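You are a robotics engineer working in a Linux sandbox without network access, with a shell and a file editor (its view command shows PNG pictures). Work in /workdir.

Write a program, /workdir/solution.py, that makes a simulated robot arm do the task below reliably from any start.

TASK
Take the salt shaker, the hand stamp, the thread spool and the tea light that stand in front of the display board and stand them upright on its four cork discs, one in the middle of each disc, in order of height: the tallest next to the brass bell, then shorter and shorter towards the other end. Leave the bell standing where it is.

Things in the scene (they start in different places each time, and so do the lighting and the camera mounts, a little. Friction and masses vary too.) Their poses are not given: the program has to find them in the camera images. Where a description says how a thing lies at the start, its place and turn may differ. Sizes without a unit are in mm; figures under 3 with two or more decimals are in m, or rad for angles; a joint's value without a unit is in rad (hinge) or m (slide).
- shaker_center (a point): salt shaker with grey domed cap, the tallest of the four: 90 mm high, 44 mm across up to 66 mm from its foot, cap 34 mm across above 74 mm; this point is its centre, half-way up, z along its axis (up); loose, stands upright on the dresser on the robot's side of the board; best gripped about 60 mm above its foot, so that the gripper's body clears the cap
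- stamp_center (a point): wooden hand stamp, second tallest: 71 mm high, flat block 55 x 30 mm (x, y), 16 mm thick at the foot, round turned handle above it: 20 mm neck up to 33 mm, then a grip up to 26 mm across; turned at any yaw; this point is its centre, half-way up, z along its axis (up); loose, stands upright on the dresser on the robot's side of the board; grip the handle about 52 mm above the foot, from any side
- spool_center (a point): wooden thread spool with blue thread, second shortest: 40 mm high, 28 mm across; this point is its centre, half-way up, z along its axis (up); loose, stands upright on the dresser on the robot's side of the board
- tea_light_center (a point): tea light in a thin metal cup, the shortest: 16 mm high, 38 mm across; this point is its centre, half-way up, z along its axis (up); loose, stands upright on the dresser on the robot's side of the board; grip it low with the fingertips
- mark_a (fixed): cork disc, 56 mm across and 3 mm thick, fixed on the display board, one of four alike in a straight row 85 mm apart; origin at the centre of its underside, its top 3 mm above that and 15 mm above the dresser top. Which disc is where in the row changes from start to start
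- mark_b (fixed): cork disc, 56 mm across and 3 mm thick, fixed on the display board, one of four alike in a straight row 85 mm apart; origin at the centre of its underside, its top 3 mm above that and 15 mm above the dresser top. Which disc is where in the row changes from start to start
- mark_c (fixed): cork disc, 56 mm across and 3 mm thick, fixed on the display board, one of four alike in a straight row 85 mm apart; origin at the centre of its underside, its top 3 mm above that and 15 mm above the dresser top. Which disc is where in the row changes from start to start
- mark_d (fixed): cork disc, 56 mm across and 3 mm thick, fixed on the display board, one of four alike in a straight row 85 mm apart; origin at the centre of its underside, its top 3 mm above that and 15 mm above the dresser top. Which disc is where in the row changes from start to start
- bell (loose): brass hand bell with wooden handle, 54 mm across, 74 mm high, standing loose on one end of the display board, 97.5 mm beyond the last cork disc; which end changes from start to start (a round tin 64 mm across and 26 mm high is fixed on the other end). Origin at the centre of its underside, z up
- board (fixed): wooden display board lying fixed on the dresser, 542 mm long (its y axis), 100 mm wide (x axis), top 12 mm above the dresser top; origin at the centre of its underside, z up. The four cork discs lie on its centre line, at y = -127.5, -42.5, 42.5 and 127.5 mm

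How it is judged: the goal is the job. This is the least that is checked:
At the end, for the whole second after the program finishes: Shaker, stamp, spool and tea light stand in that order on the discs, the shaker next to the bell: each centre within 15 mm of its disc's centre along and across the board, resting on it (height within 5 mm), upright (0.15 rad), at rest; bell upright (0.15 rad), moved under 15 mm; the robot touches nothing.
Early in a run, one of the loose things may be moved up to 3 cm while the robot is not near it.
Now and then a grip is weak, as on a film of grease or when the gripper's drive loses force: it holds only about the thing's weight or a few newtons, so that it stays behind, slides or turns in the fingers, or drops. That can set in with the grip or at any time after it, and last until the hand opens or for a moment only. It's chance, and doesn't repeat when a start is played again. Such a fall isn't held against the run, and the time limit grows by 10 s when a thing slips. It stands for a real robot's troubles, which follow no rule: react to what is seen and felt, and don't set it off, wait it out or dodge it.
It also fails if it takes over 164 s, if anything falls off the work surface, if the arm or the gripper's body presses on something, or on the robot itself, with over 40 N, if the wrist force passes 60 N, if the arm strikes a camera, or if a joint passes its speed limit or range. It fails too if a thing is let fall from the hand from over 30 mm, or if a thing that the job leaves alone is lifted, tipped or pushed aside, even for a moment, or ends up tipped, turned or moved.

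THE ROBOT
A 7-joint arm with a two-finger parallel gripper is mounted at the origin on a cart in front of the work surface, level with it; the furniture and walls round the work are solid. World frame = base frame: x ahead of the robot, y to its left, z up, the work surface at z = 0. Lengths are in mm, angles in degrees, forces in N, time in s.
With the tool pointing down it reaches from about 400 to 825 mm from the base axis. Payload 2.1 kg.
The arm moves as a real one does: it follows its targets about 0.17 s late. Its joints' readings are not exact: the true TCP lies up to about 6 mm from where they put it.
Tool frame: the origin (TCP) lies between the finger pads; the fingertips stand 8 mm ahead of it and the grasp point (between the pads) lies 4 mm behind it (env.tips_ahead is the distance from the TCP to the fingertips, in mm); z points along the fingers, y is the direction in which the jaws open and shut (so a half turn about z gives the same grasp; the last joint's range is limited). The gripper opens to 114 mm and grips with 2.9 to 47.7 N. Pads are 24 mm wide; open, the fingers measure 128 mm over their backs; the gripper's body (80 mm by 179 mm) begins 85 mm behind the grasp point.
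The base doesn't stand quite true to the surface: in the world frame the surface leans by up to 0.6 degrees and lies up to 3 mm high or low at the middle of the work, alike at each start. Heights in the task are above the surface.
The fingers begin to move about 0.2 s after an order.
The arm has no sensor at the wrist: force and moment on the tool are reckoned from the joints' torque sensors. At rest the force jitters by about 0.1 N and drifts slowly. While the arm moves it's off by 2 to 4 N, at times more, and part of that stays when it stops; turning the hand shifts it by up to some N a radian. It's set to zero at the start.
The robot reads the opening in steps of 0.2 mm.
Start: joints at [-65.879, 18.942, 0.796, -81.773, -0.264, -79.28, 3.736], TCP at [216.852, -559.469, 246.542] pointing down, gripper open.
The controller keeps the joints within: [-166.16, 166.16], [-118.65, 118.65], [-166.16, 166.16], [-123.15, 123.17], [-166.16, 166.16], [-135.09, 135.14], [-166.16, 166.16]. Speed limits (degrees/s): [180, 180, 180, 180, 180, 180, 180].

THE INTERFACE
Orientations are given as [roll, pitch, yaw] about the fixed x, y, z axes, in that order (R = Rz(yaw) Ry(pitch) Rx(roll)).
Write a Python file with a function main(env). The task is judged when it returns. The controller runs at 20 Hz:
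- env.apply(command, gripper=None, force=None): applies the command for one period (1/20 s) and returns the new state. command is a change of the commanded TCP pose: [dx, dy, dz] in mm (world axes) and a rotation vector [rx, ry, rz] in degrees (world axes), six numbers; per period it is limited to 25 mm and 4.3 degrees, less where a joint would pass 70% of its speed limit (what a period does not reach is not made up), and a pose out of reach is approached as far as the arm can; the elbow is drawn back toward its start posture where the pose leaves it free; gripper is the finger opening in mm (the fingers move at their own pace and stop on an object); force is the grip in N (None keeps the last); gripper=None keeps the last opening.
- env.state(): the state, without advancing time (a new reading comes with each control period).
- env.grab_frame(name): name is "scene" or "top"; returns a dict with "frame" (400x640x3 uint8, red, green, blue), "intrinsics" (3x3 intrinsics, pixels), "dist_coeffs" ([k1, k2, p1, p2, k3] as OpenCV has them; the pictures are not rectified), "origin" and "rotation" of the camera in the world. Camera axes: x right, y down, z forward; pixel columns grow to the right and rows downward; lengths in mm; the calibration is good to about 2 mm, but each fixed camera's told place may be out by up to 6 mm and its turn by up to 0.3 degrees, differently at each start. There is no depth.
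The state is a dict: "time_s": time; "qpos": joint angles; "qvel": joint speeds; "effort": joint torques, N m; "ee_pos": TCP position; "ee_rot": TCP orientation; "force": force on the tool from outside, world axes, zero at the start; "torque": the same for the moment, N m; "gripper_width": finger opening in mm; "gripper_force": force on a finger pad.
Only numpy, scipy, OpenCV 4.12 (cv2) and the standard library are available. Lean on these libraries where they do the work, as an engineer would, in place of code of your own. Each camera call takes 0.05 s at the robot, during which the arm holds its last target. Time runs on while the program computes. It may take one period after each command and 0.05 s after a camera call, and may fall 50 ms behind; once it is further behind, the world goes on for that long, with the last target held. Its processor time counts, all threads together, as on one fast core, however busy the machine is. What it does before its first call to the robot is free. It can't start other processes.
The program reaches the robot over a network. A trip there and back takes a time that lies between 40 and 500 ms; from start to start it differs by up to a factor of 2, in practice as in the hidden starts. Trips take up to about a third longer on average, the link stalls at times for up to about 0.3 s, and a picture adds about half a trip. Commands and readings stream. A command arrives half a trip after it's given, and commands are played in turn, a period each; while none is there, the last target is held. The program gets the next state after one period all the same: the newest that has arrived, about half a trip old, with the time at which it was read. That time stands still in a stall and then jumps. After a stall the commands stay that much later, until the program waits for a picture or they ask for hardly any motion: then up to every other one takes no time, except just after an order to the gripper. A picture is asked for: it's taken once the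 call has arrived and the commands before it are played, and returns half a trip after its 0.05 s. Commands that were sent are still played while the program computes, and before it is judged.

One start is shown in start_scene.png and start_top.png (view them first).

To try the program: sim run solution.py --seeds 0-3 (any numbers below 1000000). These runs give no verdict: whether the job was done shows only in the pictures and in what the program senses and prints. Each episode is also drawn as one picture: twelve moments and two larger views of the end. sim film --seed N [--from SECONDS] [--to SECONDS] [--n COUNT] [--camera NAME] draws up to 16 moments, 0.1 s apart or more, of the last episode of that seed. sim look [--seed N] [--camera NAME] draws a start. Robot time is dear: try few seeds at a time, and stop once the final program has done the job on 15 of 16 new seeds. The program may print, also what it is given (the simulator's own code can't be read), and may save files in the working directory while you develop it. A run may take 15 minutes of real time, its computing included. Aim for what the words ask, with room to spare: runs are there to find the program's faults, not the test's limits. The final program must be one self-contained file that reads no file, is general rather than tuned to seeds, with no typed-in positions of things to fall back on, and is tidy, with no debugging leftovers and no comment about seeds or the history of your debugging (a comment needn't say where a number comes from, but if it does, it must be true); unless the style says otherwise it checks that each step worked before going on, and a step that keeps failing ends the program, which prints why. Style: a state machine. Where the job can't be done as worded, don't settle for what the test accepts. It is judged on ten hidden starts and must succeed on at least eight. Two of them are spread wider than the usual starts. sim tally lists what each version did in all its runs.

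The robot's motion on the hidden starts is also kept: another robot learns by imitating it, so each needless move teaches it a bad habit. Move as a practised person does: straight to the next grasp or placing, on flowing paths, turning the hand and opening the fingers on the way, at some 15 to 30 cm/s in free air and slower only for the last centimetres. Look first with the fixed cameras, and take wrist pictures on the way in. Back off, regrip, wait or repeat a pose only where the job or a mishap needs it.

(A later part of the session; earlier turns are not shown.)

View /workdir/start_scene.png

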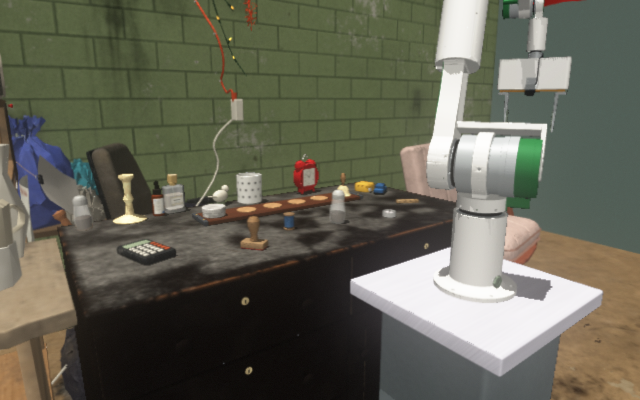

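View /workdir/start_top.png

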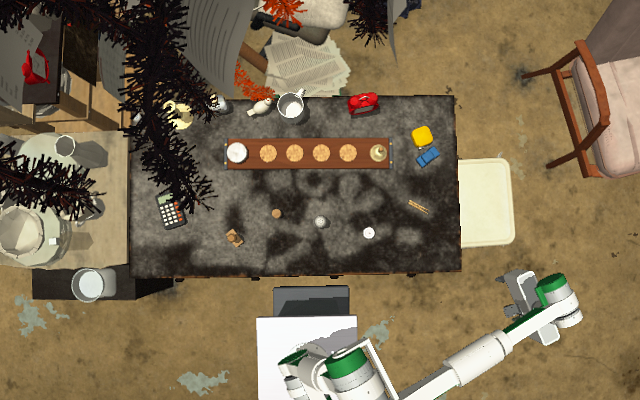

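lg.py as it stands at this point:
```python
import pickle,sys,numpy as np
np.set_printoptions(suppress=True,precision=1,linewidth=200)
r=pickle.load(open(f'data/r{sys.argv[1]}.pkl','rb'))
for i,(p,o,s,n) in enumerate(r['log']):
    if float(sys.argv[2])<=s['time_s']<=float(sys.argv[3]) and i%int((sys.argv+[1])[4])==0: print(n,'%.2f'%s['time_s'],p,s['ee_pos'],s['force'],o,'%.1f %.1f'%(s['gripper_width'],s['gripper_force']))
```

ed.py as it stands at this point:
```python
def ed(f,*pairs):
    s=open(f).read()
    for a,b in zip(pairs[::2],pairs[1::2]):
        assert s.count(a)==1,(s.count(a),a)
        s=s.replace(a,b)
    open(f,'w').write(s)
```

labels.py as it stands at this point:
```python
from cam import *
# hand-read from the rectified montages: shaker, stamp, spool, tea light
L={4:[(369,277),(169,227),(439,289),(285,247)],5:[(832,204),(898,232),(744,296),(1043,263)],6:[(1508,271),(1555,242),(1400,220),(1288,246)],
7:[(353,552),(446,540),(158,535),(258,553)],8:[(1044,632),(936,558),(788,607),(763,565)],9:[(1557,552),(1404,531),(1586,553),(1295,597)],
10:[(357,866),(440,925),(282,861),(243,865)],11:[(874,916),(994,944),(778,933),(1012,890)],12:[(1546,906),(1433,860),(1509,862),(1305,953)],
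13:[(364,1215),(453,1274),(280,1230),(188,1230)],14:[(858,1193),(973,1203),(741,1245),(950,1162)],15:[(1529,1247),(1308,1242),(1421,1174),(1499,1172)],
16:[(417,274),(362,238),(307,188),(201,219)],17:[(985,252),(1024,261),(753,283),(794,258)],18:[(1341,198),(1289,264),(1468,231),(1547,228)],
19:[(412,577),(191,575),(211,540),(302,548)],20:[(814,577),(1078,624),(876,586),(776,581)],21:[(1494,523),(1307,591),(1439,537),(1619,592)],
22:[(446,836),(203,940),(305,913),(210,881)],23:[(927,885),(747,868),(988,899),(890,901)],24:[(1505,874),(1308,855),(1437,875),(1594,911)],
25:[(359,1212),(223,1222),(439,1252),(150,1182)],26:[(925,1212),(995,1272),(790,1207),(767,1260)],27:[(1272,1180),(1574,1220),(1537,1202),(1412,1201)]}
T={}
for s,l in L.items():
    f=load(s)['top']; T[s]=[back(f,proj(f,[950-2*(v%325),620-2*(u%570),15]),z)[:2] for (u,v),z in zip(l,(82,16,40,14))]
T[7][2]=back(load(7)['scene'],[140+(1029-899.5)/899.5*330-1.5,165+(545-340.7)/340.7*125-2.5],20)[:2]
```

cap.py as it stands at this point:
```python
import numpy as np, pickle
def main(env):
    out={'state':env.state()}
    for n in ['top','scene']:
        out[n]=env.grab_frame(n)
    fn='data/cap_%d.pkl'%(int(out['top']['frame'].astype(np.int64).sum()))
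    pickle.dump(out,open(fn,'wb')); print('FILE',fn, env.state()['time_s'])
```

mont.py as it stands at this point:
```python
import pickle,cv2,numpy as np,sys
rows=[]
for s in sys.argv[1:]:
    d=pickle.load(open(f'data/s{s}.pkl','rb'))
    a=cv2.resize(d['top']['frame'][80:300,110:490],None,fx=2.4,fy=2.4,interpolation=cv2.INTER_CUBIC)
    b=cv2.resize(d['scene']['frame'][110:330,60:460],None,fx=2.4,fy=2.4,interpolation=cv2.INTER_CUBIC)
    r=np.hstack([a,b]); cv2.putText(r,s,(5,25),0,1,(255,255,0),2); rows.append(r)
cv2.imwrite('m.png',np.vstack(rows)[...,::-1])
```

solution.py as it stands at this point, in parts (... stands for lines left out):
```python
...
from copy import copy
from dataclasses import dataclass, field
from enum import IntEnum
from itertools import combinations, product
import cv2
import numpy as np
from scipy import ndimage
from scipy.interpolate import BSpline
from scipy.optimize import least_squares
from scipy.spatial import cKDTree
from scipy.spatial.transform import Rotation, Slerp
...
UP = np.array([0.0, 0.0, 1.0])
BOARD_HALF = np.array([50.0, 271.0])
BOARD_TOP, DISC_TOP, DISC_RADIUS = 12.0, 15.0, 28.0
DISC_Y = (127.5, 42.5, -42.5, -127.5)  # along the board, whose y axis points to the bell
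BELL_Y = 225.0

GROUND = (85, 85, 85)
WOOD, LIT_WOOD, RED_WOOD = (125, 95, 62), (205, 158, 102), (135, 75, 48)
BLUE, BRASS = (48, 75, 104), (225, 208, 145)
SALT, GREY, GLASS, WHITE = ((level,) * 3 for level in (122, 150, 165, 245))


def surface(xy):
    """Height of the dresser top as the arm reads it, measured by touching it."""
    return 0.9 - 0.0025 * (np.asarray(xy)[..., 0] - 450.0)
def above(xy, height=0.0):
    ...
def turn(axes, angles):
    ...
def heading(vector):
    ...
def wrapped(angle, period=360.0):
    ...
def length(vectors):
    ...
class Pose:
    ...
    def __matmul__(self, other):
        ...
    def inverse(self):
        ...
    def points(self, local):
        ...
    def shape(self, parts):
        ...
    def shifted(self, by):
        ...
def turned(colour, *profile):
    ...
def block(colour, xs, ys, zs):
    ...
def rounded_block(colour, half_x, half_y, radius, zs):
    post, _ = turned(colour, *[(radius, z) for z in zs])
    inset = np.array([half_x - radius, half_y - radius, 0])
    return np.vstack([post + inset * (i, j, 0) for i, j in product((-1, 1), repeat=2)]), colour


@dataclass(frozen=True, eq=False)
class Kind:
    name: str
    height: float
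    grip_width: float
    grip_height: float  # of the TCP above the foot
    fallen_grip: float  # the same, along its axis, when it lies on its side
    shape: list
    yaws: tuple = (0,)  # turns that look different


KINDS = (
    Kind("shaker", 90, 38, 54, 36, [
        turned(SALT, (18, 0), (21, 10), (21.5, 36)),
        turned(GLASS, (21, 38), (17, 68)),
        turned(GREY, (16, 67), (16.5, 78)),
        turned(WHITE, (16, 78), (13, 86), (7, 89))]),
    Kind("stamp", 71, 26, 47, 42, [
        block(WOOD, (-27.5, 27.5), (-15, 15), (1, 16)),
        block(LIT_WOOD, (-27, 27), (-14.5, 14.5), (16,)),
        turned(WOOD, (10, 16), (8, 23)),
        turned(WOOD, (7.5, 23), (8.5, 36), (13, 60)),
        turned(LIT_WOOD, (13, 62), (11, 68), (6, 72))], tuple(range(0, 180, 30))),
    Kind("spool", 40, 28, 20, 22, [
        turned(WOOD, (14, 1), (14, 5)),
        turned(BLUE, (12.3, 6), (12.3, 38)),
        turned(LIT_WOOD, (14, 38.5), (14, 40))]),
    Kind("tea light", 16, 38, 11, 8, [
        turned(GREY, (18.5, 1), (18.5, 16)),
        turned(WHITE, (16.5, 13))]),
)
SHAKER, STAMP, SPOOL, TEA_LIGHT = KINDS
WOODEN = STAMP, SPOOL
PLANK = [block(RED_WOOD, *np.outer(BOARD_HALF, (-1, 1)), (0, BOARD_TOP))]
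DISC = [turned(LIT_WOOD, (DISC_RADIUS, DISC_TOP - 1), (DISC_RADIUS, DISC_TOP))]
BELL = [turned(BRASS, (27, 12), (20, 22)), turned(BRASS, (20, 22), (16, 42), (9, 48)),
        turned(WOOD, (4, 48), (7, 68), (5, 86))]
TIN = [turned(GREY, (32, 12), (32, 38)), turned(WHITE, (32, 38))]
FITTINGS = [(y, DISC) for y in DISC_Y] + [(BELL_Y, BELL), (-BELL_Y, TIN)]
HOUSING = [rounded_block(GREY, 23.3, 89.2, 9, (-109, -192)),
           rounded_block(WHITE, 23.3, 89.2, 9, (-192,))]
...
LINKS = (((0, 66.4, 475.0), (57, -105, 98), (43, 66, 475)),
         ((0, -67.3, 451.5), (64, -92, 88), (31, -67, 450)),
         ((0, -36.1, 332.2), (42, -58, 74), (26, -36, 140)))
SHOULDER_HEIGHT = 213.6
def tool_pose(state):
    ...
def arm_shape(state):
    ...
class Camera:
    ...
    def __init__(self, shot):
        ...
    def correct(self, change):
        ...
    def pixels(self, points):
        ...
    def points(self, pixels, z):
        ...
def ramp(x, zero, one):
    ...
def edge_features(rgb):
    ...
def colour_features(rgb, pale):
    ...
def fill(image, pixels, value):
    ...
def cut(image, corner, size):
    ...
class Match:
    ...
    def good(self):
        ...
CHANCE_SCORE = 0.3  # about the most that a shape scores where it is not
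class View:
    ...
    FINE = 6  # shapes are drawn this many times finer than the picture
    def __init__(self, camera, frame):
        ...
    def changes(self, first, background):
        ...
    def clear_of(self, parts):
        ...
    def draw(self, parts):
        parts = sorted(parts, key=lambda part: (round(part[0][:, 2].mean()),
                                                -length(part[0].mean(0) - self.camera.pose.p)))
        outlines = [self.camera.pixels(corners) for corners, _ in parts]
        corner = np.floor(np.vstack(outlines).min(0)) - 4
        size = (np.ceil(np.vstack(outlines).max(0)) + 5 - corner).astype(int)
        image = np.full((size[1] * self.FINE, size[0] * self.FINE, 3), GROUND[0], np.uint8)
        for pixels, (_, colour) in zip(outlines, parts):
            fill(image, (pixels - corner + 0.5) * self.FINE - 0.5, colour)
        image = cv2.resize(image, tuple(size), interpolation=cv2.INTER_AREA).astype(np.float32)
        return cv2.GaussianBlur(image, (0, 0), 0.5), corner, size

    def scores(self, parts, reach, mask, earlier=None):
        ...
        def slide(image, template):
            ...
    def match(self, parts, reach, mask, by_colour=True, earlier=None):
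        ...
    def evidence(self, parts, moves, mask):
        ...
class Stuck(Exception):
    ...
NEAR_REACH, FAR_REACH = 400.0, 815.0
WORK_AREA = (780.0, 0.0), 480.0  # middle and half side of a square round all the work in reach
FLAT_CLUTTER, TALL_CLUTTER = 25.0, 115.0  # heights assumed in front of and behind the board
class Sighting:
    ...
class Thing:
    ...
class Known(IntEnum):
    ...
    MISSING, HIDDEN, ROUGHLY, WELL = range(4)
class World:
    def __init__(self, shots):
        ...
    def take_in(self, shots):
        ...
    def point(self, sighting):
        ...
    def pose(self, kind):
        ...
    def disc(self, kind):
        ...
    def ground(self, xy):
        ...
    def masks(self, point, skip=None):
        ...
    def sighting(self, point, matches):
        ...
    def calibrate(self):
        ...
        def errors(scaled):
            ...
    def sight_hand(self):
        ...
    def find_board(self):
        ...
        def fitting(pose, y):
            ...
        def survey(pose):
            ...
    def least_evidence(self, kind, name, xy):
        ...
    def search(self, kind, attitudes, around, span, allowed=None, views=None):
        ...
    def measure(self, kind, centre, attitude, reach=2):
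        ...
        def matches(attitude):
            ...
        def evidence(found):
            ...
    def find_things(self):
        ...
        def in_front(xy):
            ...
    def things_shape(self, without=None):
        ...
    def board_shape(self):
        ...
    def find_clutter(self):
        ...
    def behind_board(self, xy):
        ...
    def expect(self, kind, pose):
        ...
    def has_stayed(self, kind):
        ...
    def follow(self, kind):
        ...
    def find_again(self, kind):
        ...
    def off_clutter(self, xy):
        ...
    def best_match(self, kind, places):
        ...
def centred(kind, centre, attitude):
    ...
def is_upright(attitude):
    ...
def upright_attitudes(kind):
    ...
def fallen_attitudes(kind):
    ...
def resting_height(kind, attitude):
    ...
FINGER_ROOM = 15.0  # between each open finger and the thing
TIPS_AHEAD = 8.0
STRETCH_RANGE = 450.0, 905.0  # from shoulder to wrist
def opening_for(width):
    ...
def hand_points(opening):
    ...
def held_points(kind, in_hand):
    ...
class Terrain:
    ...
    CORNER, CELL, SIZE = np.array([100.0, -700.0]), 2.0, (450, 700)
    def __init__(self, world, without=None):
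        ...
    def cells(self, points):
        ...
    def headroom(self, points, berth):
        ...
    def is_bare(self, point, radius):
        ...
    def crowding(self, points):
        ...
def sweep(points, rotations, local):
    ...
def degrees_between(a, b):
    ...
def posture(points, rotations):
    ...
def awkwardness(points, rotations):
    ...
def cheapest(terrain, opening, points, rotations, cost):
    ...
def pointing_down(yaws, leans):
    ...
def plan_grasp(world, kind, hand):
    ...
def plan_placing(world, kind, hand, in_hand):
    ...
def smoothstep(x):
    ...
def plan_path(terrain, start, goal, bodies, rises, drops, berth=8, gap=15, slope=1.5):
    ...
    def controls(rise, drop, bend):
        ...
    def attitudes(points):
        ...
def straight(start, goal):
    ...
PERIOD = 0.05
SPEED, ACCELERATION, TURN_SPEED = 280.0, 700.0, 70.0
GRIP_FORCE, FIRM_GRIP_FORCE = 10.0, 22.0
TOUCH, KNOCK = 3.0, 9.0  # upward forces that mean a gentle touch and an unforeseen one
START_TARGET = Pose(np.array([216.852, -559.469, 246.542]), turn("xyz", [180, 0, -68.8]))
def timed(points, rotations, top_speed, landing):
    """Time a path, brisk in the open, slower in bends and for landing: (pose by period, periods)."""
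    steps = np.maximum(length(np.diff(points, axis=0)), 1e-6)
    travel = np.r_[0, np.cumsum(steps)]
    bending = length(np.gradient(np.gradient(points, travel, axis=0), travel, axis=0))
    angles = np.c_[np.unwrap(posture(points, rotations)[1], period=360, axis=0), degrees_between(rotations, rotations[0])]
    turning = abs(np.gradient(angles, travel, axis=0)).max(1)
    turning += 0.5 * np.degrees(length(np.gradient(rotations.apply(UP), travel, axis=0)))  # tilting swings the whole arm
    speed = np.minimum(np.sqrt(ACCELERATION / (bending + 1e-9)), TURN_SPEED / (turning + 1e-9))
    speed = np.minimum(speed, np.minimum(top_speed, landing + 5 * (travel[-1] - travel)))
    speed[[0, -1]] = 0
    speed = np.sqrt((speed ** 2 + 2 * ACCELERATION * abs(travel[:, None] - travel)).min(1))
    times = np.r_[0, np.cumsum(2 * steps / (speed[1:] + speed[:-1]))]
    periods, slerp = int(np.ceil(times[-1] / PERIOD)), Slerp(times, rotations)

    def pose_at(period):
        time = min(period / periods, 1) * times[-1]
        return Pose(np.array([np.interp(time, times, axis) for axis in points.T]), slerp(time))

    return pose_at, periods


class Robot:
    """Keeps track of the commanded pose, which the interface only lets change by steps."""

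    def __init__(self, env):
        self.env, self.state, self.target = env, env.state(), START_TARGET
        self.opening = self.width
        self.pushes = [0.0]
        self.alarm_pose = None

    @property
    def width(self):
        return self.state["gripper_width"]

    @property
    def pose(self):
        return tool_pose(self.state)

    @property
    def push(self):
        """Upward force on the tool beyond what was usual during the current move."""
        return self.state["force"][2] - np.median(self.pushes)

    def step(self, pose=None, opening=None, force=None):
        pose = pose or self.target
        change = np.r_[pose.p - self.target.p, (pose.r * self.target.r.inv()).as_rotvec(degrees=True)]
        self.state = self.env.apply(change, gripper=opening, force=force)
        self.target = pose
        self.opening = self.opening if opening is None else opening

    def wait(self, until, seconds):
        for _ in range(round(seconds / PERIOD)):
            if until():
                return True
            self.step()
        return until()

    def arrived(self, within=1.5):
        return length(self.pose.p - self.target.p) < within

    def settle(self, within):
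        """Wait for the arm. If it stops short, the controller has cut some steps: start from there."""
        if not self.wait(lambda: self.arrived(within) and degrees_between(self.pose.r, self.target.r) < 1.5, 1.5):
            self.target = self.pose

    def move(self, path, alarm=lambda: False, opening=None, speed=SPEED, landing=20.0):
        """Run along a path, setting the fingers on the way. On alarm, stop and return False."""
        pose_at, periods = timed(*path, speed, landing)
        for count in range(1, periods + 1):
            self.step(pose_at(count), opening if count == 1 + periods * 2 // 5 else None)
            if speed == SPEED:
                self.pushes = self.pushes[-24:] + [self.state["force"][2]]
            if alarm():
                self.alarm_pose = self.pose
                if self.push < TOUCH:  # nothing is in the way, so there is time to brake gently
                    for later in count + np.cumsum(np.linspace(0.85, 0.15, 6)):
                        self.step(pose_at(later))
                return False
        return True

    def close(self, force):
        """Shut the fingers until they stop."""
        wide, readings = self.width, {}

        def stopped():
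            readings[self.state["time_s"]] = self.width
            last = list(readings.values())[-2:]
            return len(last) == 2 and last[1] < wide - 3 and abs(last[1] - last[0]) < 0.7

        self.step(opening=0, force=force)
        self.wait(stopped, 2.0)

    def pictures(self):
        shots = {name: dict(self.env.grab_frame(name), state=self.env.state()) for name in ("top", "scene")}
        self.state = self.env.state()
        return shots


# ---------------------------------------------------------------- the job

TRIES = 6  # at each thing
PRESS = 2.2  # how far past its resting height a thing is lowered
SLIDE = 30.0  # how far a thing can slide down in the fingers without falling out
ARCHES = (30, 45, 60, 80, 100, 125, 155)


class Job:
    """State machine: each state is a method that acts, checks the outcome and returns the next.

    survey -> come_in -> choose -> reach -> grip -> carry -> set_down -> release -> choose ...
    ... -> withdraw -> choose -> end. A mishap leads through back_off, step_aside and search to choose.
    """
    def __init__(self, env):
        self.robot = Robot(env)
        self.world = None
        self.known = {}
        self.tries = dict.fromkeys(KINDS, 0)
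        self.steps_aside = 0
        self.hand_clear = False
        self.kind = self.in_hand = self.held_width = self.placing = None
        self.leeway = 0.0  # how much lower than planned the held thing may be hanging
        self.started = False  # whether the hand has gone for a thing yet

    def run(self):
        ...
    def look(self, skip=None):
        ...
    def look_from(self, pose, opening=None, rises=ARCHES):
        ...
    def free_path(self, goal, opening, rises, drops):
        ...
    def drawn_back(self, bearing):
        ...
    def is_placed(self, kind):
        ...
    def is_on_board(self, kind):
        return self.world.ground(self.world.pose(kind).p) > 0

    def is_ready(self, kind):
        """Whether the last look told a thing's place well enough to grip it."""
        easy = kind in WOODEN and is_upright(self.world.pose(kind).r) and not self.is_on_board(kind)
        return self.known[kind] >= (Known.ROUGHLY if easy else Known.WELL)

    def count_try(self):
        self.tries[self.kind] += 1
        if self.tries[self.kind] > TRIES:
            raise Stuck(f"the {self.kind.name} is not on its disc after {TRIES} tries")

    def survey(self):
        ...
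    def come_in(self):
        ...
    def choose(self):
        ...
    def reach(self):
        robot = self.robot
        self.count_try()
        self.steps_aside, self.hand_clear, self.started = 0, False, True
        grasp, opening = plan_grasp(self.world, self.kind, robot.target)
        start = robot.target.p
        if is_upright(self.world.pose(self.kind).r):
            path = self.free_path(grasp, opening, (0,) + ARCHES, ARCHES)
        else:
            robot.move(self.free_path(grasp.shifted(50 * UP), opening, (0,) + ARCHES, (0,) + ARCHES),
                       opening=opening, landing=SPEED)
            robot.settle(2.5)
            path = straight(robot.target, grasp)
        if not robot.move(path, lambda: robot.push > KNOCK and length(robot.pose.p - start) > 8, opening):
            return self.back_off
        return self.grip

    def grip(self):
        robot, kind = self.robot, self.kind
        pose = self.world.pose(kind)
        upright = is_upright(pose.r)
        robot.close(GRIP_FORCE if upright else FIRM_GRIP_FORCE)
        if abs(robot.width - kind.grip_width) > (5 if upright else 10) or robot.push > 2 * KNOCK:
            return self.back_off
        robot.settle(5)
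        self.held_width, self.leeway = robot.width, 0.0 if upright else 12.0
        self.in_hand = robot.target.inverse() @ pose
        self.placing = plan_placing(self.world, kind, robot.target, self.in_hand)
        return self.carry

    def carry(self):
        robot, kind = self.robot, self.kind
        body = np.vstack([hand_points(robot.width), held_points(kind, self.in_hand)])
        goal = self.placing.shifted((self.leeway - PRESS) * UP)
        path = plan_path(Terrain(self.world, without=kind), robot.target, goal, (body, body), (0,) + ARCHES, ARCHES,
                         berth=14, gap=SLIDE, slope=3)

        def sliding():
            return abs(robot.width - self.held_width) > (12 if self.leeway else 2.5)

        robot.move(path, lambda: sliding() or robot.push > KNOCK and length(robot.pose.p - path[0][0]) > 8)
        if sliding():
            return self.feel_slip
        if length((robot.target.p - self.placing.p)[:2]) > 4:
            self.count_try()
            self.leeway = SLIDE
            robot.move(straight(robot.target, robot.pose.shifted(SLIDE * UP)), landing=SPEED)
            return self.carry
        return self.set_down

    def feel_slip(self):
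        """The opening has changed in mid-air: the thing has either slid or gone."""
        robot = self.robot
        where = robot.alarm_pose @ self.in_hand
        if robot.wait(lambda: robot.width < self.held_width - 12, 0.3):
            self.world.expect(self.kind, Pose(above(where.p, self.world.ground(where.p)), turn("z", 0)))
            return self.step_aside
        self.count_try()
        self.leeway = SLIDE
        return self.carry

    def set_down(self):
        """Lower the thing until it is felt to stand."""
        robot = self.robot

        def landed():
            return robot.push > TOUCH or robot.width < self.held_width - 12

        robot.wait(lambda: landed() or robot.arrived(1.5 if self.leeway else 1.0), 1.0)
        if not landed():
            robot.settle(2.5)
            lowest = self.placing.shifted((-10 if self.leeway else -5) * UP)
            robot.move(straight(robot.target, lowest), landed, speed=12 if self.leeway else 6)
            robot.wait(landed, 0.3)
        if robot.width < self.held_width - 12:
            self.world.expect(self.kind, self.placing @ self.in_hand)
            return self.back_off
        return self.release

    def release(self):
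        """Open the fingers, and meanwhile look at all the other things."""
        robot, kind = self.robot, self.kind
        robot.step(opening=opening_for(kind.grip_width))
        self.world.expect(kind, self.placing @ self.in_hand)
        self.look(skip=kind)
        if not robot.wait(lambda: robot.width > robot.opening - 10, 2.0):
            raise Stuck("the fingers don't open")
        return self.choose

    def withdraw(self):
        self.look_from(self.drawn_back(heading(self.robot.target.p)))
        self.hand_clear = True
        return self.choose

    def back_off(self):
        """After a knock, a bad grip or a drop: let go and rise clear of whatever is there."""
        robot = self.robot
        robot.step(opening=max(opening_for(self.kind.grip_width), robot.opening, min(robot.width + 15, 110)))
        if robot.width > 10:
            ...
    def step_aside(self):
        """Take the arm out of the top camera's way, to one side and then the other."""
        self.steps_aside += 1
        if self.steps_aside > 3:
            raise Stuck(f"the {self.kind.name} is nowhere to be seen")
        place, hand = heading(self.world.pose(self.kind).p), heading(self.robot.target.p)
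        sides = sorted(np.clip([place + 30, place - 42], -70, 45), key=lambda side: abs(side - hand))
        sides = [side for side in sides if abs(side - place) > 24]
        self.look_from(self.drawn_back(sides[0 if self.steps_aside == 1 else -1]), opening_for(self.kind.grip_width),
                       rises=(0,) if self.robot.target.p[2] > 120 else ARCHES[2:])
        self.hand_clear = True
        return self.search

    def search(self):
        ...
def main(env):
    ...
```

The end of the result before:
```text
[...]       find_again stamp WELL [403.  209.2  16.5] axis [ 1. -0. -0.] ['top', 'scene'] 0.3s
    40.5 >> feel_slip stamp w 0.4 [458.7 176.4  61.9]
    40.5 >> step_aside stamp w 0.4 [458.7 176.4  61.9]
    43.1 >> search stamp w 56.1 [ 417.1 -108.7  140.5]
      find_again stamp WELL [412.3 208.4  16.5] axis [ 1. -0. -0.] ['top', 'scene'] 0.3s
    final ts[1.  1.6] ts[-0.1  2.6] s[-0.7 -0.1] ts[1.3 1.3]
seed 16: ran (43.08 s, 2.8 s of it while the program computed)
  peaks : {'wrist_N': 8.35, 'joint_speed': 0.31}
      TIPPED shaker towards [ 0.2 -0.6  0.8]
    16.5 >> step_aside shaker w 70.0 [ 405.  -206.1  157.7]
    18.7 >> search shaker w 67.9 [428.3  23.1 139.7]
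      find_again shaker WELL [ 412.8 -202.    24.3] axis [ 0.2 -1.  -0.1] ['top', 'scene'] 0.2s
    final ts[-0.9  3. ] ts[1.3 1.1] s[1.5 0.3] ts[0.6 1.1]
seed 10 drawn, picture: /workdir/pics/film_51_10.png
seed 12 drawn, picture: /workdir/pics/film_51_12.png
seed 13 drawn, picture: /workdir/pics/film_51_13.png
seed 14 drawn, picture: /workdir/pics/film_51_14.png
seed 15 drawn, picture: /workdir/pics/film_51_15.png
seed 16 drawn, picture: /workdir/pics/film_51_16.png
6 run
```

```bash
cd /workdir; python3 lg.py 15 31.0 32.5 2; python3 lg.py 15 38.9 40.3 2; grep -E "^ +[0-9.]+ (stamp|shaker) w" log.txt | cut -c1-60;  python3 - <<'E'
from solution import *
import pickle
row=[];row2=[]
for s,t0,p,ax,roll in((15,27,[391.2,254.4,31.9],[.9,.3,-.3],0),(15,35.2,[403,209.2,16.5],[1,0,0],90),(15,43.1,[412.3,208.4,16.5],[1,0,0],90),(10,12.8,[402.1,-251.1,31.9],[.7,-.7,-.3],0),(14,14.2,[484.3,-169.3,16.3],[.6,-.8,0],90)):
    r=pickle.load(open(f'data/r{s}.pkl','rb')); d=min(r['pics'],key=lambda d:abs(d['scene']['state']['time_s']-t0))
    for n,R in(('top',row),('scene',row2)):
        u=Camera(d[n]).pixels(np.array(p)+35*np.array(ax)).round(); R.append(cv2.resize(cv2.getRectSubPix(d[n]['frame'],(51,51),tuple(u)),None,fx=6,fy=6,interpolation=2))
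cv2.imwrite('m.png',np.vstack([np.hstack(row),np.hstack(row2)])[...,::-1])
E
```

View /workdir/m.png

```text
reach 31.03 [428.9 268.1  19.7] [429.7 268.   29.7] [-4.4 -0.7  2.9] None 64.1 0.0
grip 31.13 [428.9 268.1  19.7] [429.2 268.2  24.4] [-3.6  0.1  2.9] None 64.1 0.0
grip 31.23 [428.9 268.1  19.7] [429.1 268.1  21.4] [-3.5 -0.1  3.1] None 64.1 0.0
grip 31.33 [428.9 268.1  19.7] [429.1 268.1  20.3] [-3.5 -0.4  3.6] None 64.1 0.0
grip 31.43 [428.9 268.1  19.7] [429.1 268.   20. ] [-3.2 -0.2  3.7] None 55.7 0.0
grip 31.53 [428.9 268.1  19.7] [429.1 268.   19.8] [-3.2 -0.5  4.1] None 42.8 0.0
grip 31.63 [428.9 268.1  19.7] [429.1 268.   19.8] [-3.7 -0.4  3.8] None 29.4 0.0
grip 31.73 [428.9 268.1  19.7] [429.1 267.9  19.7] [-3.5 -0.6  4.3] None 22.6 21.6
carry 31.83 [428.9 268.1  23.1] [429.1 267.9  19.7] [-3.7 -0.4  4.4] None 22.4 21.6
carry 31.93 [429.4 267.2  33.2] [427.7 269.4  19.9] [-2.9 -1.3  2.7] None 21.8 3.2
carry 32.03 [432.6 262.1  41.6] [427.2 269.2  20.5] [-3.6 -0.8  2.3] None 21.6 2.8
carry 32.13 [440.2 250.   48. ] [427.7 267.8  25.4] [-2.2 -0.3  1. ] None 20.0 2.8
carry 32.23 [451.8 231.3  53.4] [429.  264.9  34.6] [-3.3  0.4  2.1] None 15.5 2.7
carry 32.33 [465.9 208.6  58.5] [434.8 257.   42.3] [-4.  -0.3  1. ] None 9.2 19.8
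carry 32.43 [475.1 193.8  61.4] [445.  241.3  48.4] [-4.9  0.6  0.5] None 1.2 0.1
reach 38.99 [445.  209.2  18.9] [445.4 209.3  29. ] [-1.9 -1.5  3.1] None 64.1 0.0
grip 39.09 [445.  209.2  18.9] [445.2 209.2  23.7] [-2.5  0.1  3.4] None 64.1 0.0
grip 39.19 [445.  209.2  18.9] [445.1 209.2  20.7] [-2.7 -0.1  4.3] None 64.1 0.0
grip 39.29 [445.  209.2  18.9] [445.1 209.3  19.6] [-2.5  0.   4.2] None 64.1 0.0
grip 39.39 [445.  209.2  18.9] [445.1 209.3  19.2] [-2.9 -0.4  4. ] None 55.7 0.0
grip 39.49 [445.  209.2  18.9] [445.1 209.3  19.1] [-2.7 -0.2  4. ] None 42.8 0.0
grip 39.59 [445.  209.2  18.9] [445.  209.3  18.9] [-2.7  0.   4. ] None 29.4 0.0
grip 39.69 [445.  209.2  18.9] [445.1 209.4  18.8] [-2.5  0.1  4.3] None 23.3 21.4
carry 39.79 [445.  209.2  22.3] [444.2 209.4  19.7] [-3.9 -0.3  6.5] None 22.0 16.5
carry 39.89 [445.1 209.   32.6] [445.5 209.4  17.3] [-1.   0.7  2.3] None 22.6 1.5
carry 39.99 [446.1 206.4  46.3] [444.3 209.2  18.8] [-3.4  0.2  2.9] None 21.2 1.6
carry 40.09 [449.  198.8  54.9] [444.2 208.5  25.7] [-2.6 -1.1  2.4] None 16.9 1.7
carry 40.19 [454.8 183.5  61.1] [444.5 207.   37.3] [-3.  -0.6  1.1] None 6.5 0.0
carry 40.29 [461.2 166.6  64.8] [446.4 202.   47.9] [-3.  -0.4  1.4] None 0.8 0.0
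    23.0 stamp w 23.3/23.3 dz 1.0 tgt -2.5 push 3.2  look t=
    29.0 shaker w 36.5/36.5 dz -0.1 tgt -2.2 push 3.2  look 
    15.6 shaker w 36.5/36.5 dz 0.1 tgt -2.2 push 3.5  look t
    36.4 stamp w 24.3/21.4 dz -4.1 tgt -8.4 push 3.6  look t
    19.3 stamp w 24.9/24.9 dz -0.1 tgt -2.2 push 3.9  look t
    24.8 shaker w 36.3/36.3 dz -0.0 tgt -2.2 push 3.2  look 
    23.7 stamp w 24.5/24.5 dz 3.2 tgt -1.3 push 3.3  look t=
    29.5 shaker w 36.7/36.7 dz 0.2 tgt -2.2 push 3.6  look t
    14.8 shaker w 36.3/36.3 dz 0.1 tgt -2.2 push 4.1  look t
    52.7 stamp w 23.3/23.3 dz -1.6 tgt -5.4 push 3.9  look t
    8.4 stamp w 25.5/25.5 dz -0.7 tgt -2.2 push 3.6  look t=
    28.1 shaker w 41.4/41.4 dz -3.8 tgt -7.8 push 3.4  look
```

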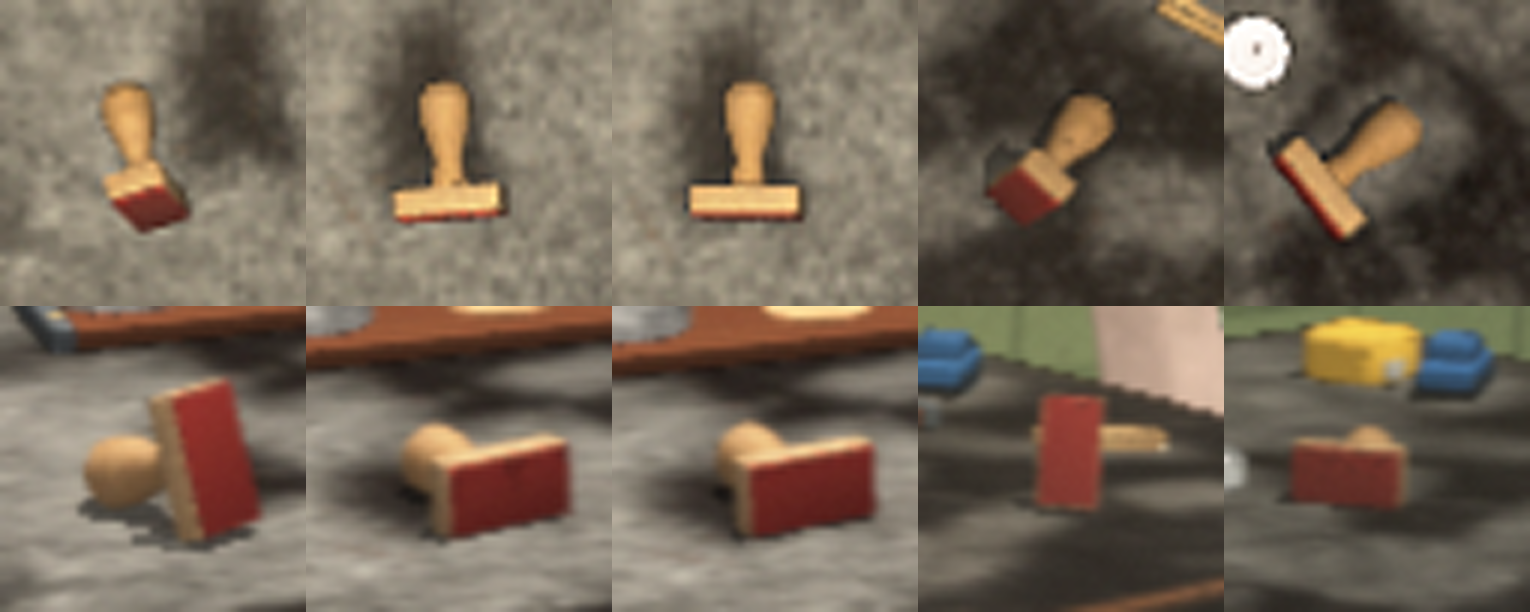

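```bash
cd /workdir; python3 - <<'E'
import pickle,glob,numpy as np
n=0
for f in sorted(glob.glob('data/r[0-9]*.pkl')):
    r=pickle.load(open(f,'rb')); ev=r['ev']
    for a,b in zip(ev,ev[1:]):
        if a[0]=='carry':
            L=[l[2] for l in r['log'][a[2]:b[2]]]; n+=1
            w=[i for i,s in enumerate(L) if s['gripper_force']<7.5 and abs(s['gripper_width']-L[0]['gripper_width'])<2]
            if len(w)>1 or (w and b[0]=='set_down'): print(f,a[3],b[0],len(L),w[0],len(w),round(min(L[i]['gripper_force'] for i in w),1))
print(n)
from ed import ed
ed('p1.py',"        block(WOOD, (-27.5, 27.5), (-15, 15), (1, 16)),","        block(RUBBER, (-26.5, 26.5), (-14, 14), (0, 2.5)),\n        block(WOOD, (-27.5, 27.5), (-15, 15), (2.5, 16)),",
"BLUE, BRASS = (48, 75, 104), (225, 208, 145)","BLUE, BRASS, RUBBER = (48, 75, 104), (225, 208, 145), (115, 42, 40)",
"""key=lambda part: (round(part[0][:, 2].mean()),
                                                -length(part[0].mean(0) - self.camera.pose.p)))""","key=lambda part: -length(part[0].mean(0) - self.camera.pose.p))","26, 47, 42,","26, 47, 44,")
s=open('p3.py').read()
a=s.index("    def grip(self)"); b=s.index("    def release(self)")
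s=s[:a]+'''    def grip(self):
        robot, kind = self.robot, self.kind
        pose = self.world.pose(kind)
        upright = is_upright(pose.r)
        robot.close(GRIP_FORCE if upright else FIRM_GRIP_FORCE)
        if abs(robot.width - kind.grip_width) > (5 if upright else 10) or robot.push > 2 * KNOCK:
            return self.back_off
        robot.settle(5)
        self.leeway = 0.0 if upright else 12.0
        self.in_hand = robot.target.inverse() @ pose
        self.placing = plan_placing(self.world, kind, robot.target, self.in_hand)
        return self.carry

    def carry(self):
        robot, kind = self.robot, self.kind
        start, goal = robot.target, self.placing.shifted((self.leeway - PRESS) * UP)
        body = np.vstack([hand_points(robot.width), held_points(kind, self.in_hand)])
        path = plan_path(Terrain(self.world, without=kind), start, goal, (body, body), ARCHES, ARCHES,
                         berth=14, gap=SLIDE, slope=3)

        def is_over(pose, within):
            return length((robot.target.p - pose.p)[:2]) < within

        def is_unsure():
            return robot.has_slipped and self.leeway < SLIDE

        def alarm():
            knock = robot.push > KNOCK and length(robot.pose.p - start.p) > 8
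            return knock or robot.is_empty or is_unsure() and (is_over(self.grasp, 8) or is_over(goal, 70))

        robot.move(path, alarm)
        if robot.is_empty:
            return self.note_drop
        if robot.push > TOUCH and is_over(goal, 4):
            return self.set_down
        if is_unsure() and is_over(self.grasp, 40):
            return self.put_back
        if is_unsure() or not is_over(goal, 4):
            self.count_try()
            self.leeway = SLIDE
            if robot.push > KNOCK:
                robot.move(straight(robot.target, robot.pose.shifted(SLIDE * UP)), landing=SPEED)
            return self.carry
        return self.set_down

    def put_back(self):
        """The grip gave way while lifting: stand the thing where it was and take hold afresh."""
        robot = self.robot
        self.count_try()
        robot.move(straight(robot.target, self.grasp.shifted((robot.target.p - self.grasp.p) * UP)), landing=SPEED)
        robot.settle(2)
        if not robot.is_empty:
            robot.move(straight(robot.target, self.grasp), self.has_landed, speed=30)
        if robot.is_empty:
            return self.note_drop
        if not is_upright(self.world.pose(self.kind).r):
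            return self.back_off
        robot.open(opening_for(self.kind.grip_width))
        return self.grip if robot.move(straight(robot.target, self.grasp), lambda: robot.push > KNOCK) else self.back_off

    def note_drop(self):
        where = (self.robot.last_held @ self.in_hand).p
        self.world.expect(self.kind, Pose(above(where, self.world.ground(where))))
        return self.step_aside

    def set_down(self):
        """Lower the thing until it is felt to stand."""
        robot = self.robot
        robot.wait(lambda: self.has_landed() or robot.arrived(1.5 if self.leeway else 1.0), 1.0)
        if not self.has_landed():
            robot.settle(2.5)
            lowest = self.placing.shifted((-10 if self.leeway else -5) * UP)
            robot.move(straight(robot.target, lowest), self.has_landed, speed=14 if self.leeway else 6)
            robot.wait(self.has_landed, 0.3)
        return self.note_drop if robot.is_empty else self.release

'''+s[b:]
open('p3.py','w').write(s)
ed('p3.py',"ARCHES = (30,","ARCHES = (0, 30,",
"self.free_path(grasp, opening, (0,) + ARCHES, ARCHES)","self.free_path(self.grasp, opening, ARCHES, ARCHES[1:])",
"""self.free_path(grasp.shifted(50 * UP), opening, (0,) + ARCHES, (0,) + ARCHES),
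                       opening=opening, landing=SPEED)""","self.free_path(self.grasp.shifted(50 * UP), opening, ARCHES, ARCHES), opening=opening, landing=SPEED)",
"straight(robot.target, grasp)","straight(robot.target, self.grasp)","        grasp, opening = plan_grasp(self.world, self.kind, robot.target)","        self.grasp, opening = plan_grasp(self.world, self.kind, robot.target)",
"ARCHES[2:]","ARCHES[3:]",
"self.kind = self.in_hand = self.held_width = self.placing = None","self.kind = self.grasp = self.in_hand = self.placing = None",
"    def count_try(self):","    def has_landed(self):\n        return self.robot.push > TOUCH or self.robot.is_empty\n\n    def count_try(self):",
"        self.alarm_pose = None\n","""        self.held_width = self.held_force = 0.0
        self.last_held = None  # the tool's pose when the fingers last had something between them
        self.has_slipped = False  # whether the present grip has weakened or shifted at any time
""","                self.alarm_pose = self.pose\n","",
"    def step(self, pose=None",'''    @property
    def is_empty(self):
        return self.width < self.held_width - 12

    def step(self, pose=None''',
"""        self.opening = self.opening if opening is None else opening
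""","""        self.opening = self.opening if opening is None else opening
        if not self.is_empty:
            self.last_held = self.pose
        self.has_slipped |= abs(self.width - self.held_width) > 2.5 or self.state["gripper_force"] < self.held_force / 2
""",
"""        self.wait(stopped, 2.0)
""","""        self.wait(stopped, 2.0)
        self.held_width, self.held_force, self.has_slipped = self.width, force, False

    def open(self, opening):
        if opening != self.opening:
            self.step(opening=opening)
        if not self.wait(lambda: self.width > opening - 10, 2.0):
            raise Stuck("the fingers don't open")
""",
"""        if not robot.wait(lambda: robot.width > robot.opening - 10, 2.0):
            raise Stuck("the fingers don't open")
""","        robot.open(robot.opening)\n",
"""    ... -> withdraw -> choose -> end. A mishap leads through back_off, step_aside and search to choose.
""","""    ... -> withdraw -> choose -> end. A grip that gives way at once leads through put_back to grip;
    any other mishap leads through back_off or note_drop, step_aside and search to choose.
""")
E
cat p1.py p2.py p3.py > solution.py
cat > t7.py <<'E'
from solution import *
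from labels import T,load
import sys,time,glob
res={}; ims=[]; seeds=sorted(int(f[6:-4]) for f in glob.glob('data/s*.pkl'))
for s in [s for s in seeds if s>=int(sys.argv[1])]:
    d=load(s); t=time.process_time(); w=World({n:dict(d[n],state=d['state']) for n in('top','scene')})
    try: w.find_board(); cal=w.calibrate; w.calibrate=lambda:0; w.find_things()
    except Stuck as e: print(s,e); continue
    for k,th in w.things.items():
        if len(th.sighting.pixels)==2: res.setdefault(k.name,[]).append(th.sighting.pixels['scene']-w.cameras['scene'].pixels(w.point(th.sighting)))
    cal(); w.find_clutter(); t=time.process_time()-t
    if s in T and max(length(w.pose(k).p[:2]-xy) for k,xy in zip(KINDS,T[s]))>20: print('WRONG',s)
    im=d['top']['frame'].copy(); c=w.cameras['top']; u=c.pixels(np.c_[w.clutter[:,:2],np.full(len(w.clutter),5)]).round().astype(int).clip(0,[639,399]); im[u[:,1],u[:,0]]=im[u[:,1],u[:,0]]//2+np.array([90,0,90])
    for k,col in zip(KINDS,((255,0,0),(0,255,0),(0,128,255),(255,255,0))):
        cv2.circle(im,tuple(c.pixels(w.point(w.things[k].sighting)).round().astype(int)),11,col,1 if 'top' in w.things[k].sighting.pixels else 2); cv2.circle(im,tuple(c.pixels(w.disc(k)).round().astype(int)),2,col,-1)
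    u=c.pixels(np.array([520,0,0.])).round().astype(int); im=im[u[1]-80:u[1]+80,u[0]-155:u[0]+155].copy(); cv2.putText(im,str(s),(2,150),0,.5,(255,255,255)); ims.append(im)
while len(ims)%6: ims.append(im*0)
cv2.imwrite('m.png',np.vstack([np.hstack(ims[i:i+6]) for i in range(0,len(ims),6)])[...,::-1])
for k,r in res.items(): print(k,len(r),np.mean(r,0).round(2),np.std(r,0).round(2))
print(t)
E
sim run cap.py --seeds 28-59 > log.txt; python3 - <<'E'
import re,os
for s,f in re.findall(r'seed (\d+):.*?FILE (\S+)',open('log.txt').read(),re.S): os.rename(f,f'data/s{s}.pkl')
E
python3 t7.py 0
```

View /workdir/m.png

```text
data/r12.pkl spool set_down 32 2 30 4.9
data/r15.pkl stamp feel_slip 18 3 3 2.8
data/r15.pkl stamp feel_slip 16 3 2 1.5
data/r5.pkl spool feel_slip 33 17 9 0.0
data/r6.pkl shaker feel_slip 27 11 9 0.0
data/r7.pkl stamp feel_slip 28 12 9 0.0
data/r7.pkl tea light feel_slip 17 1 8 5.6
data/r8.pkl stamp feel_slip 28 14 9 0.0
data/r8.pkl stamp set_down 32 2 11 1.4
data/r9.pkl spool feel_slip 26 10 9 0.0
80
shaker 58 [ 0.01 -0.07] [0.46 0.26]
stamp 56 [ 0.02 -0.11] [0.32 0.27]
spool 57 [ 0.04 -0.28] [0.36 0.26]
tea light 55 [-0.04 -0.17] [0.37 0.36]
1.482497070000008
```

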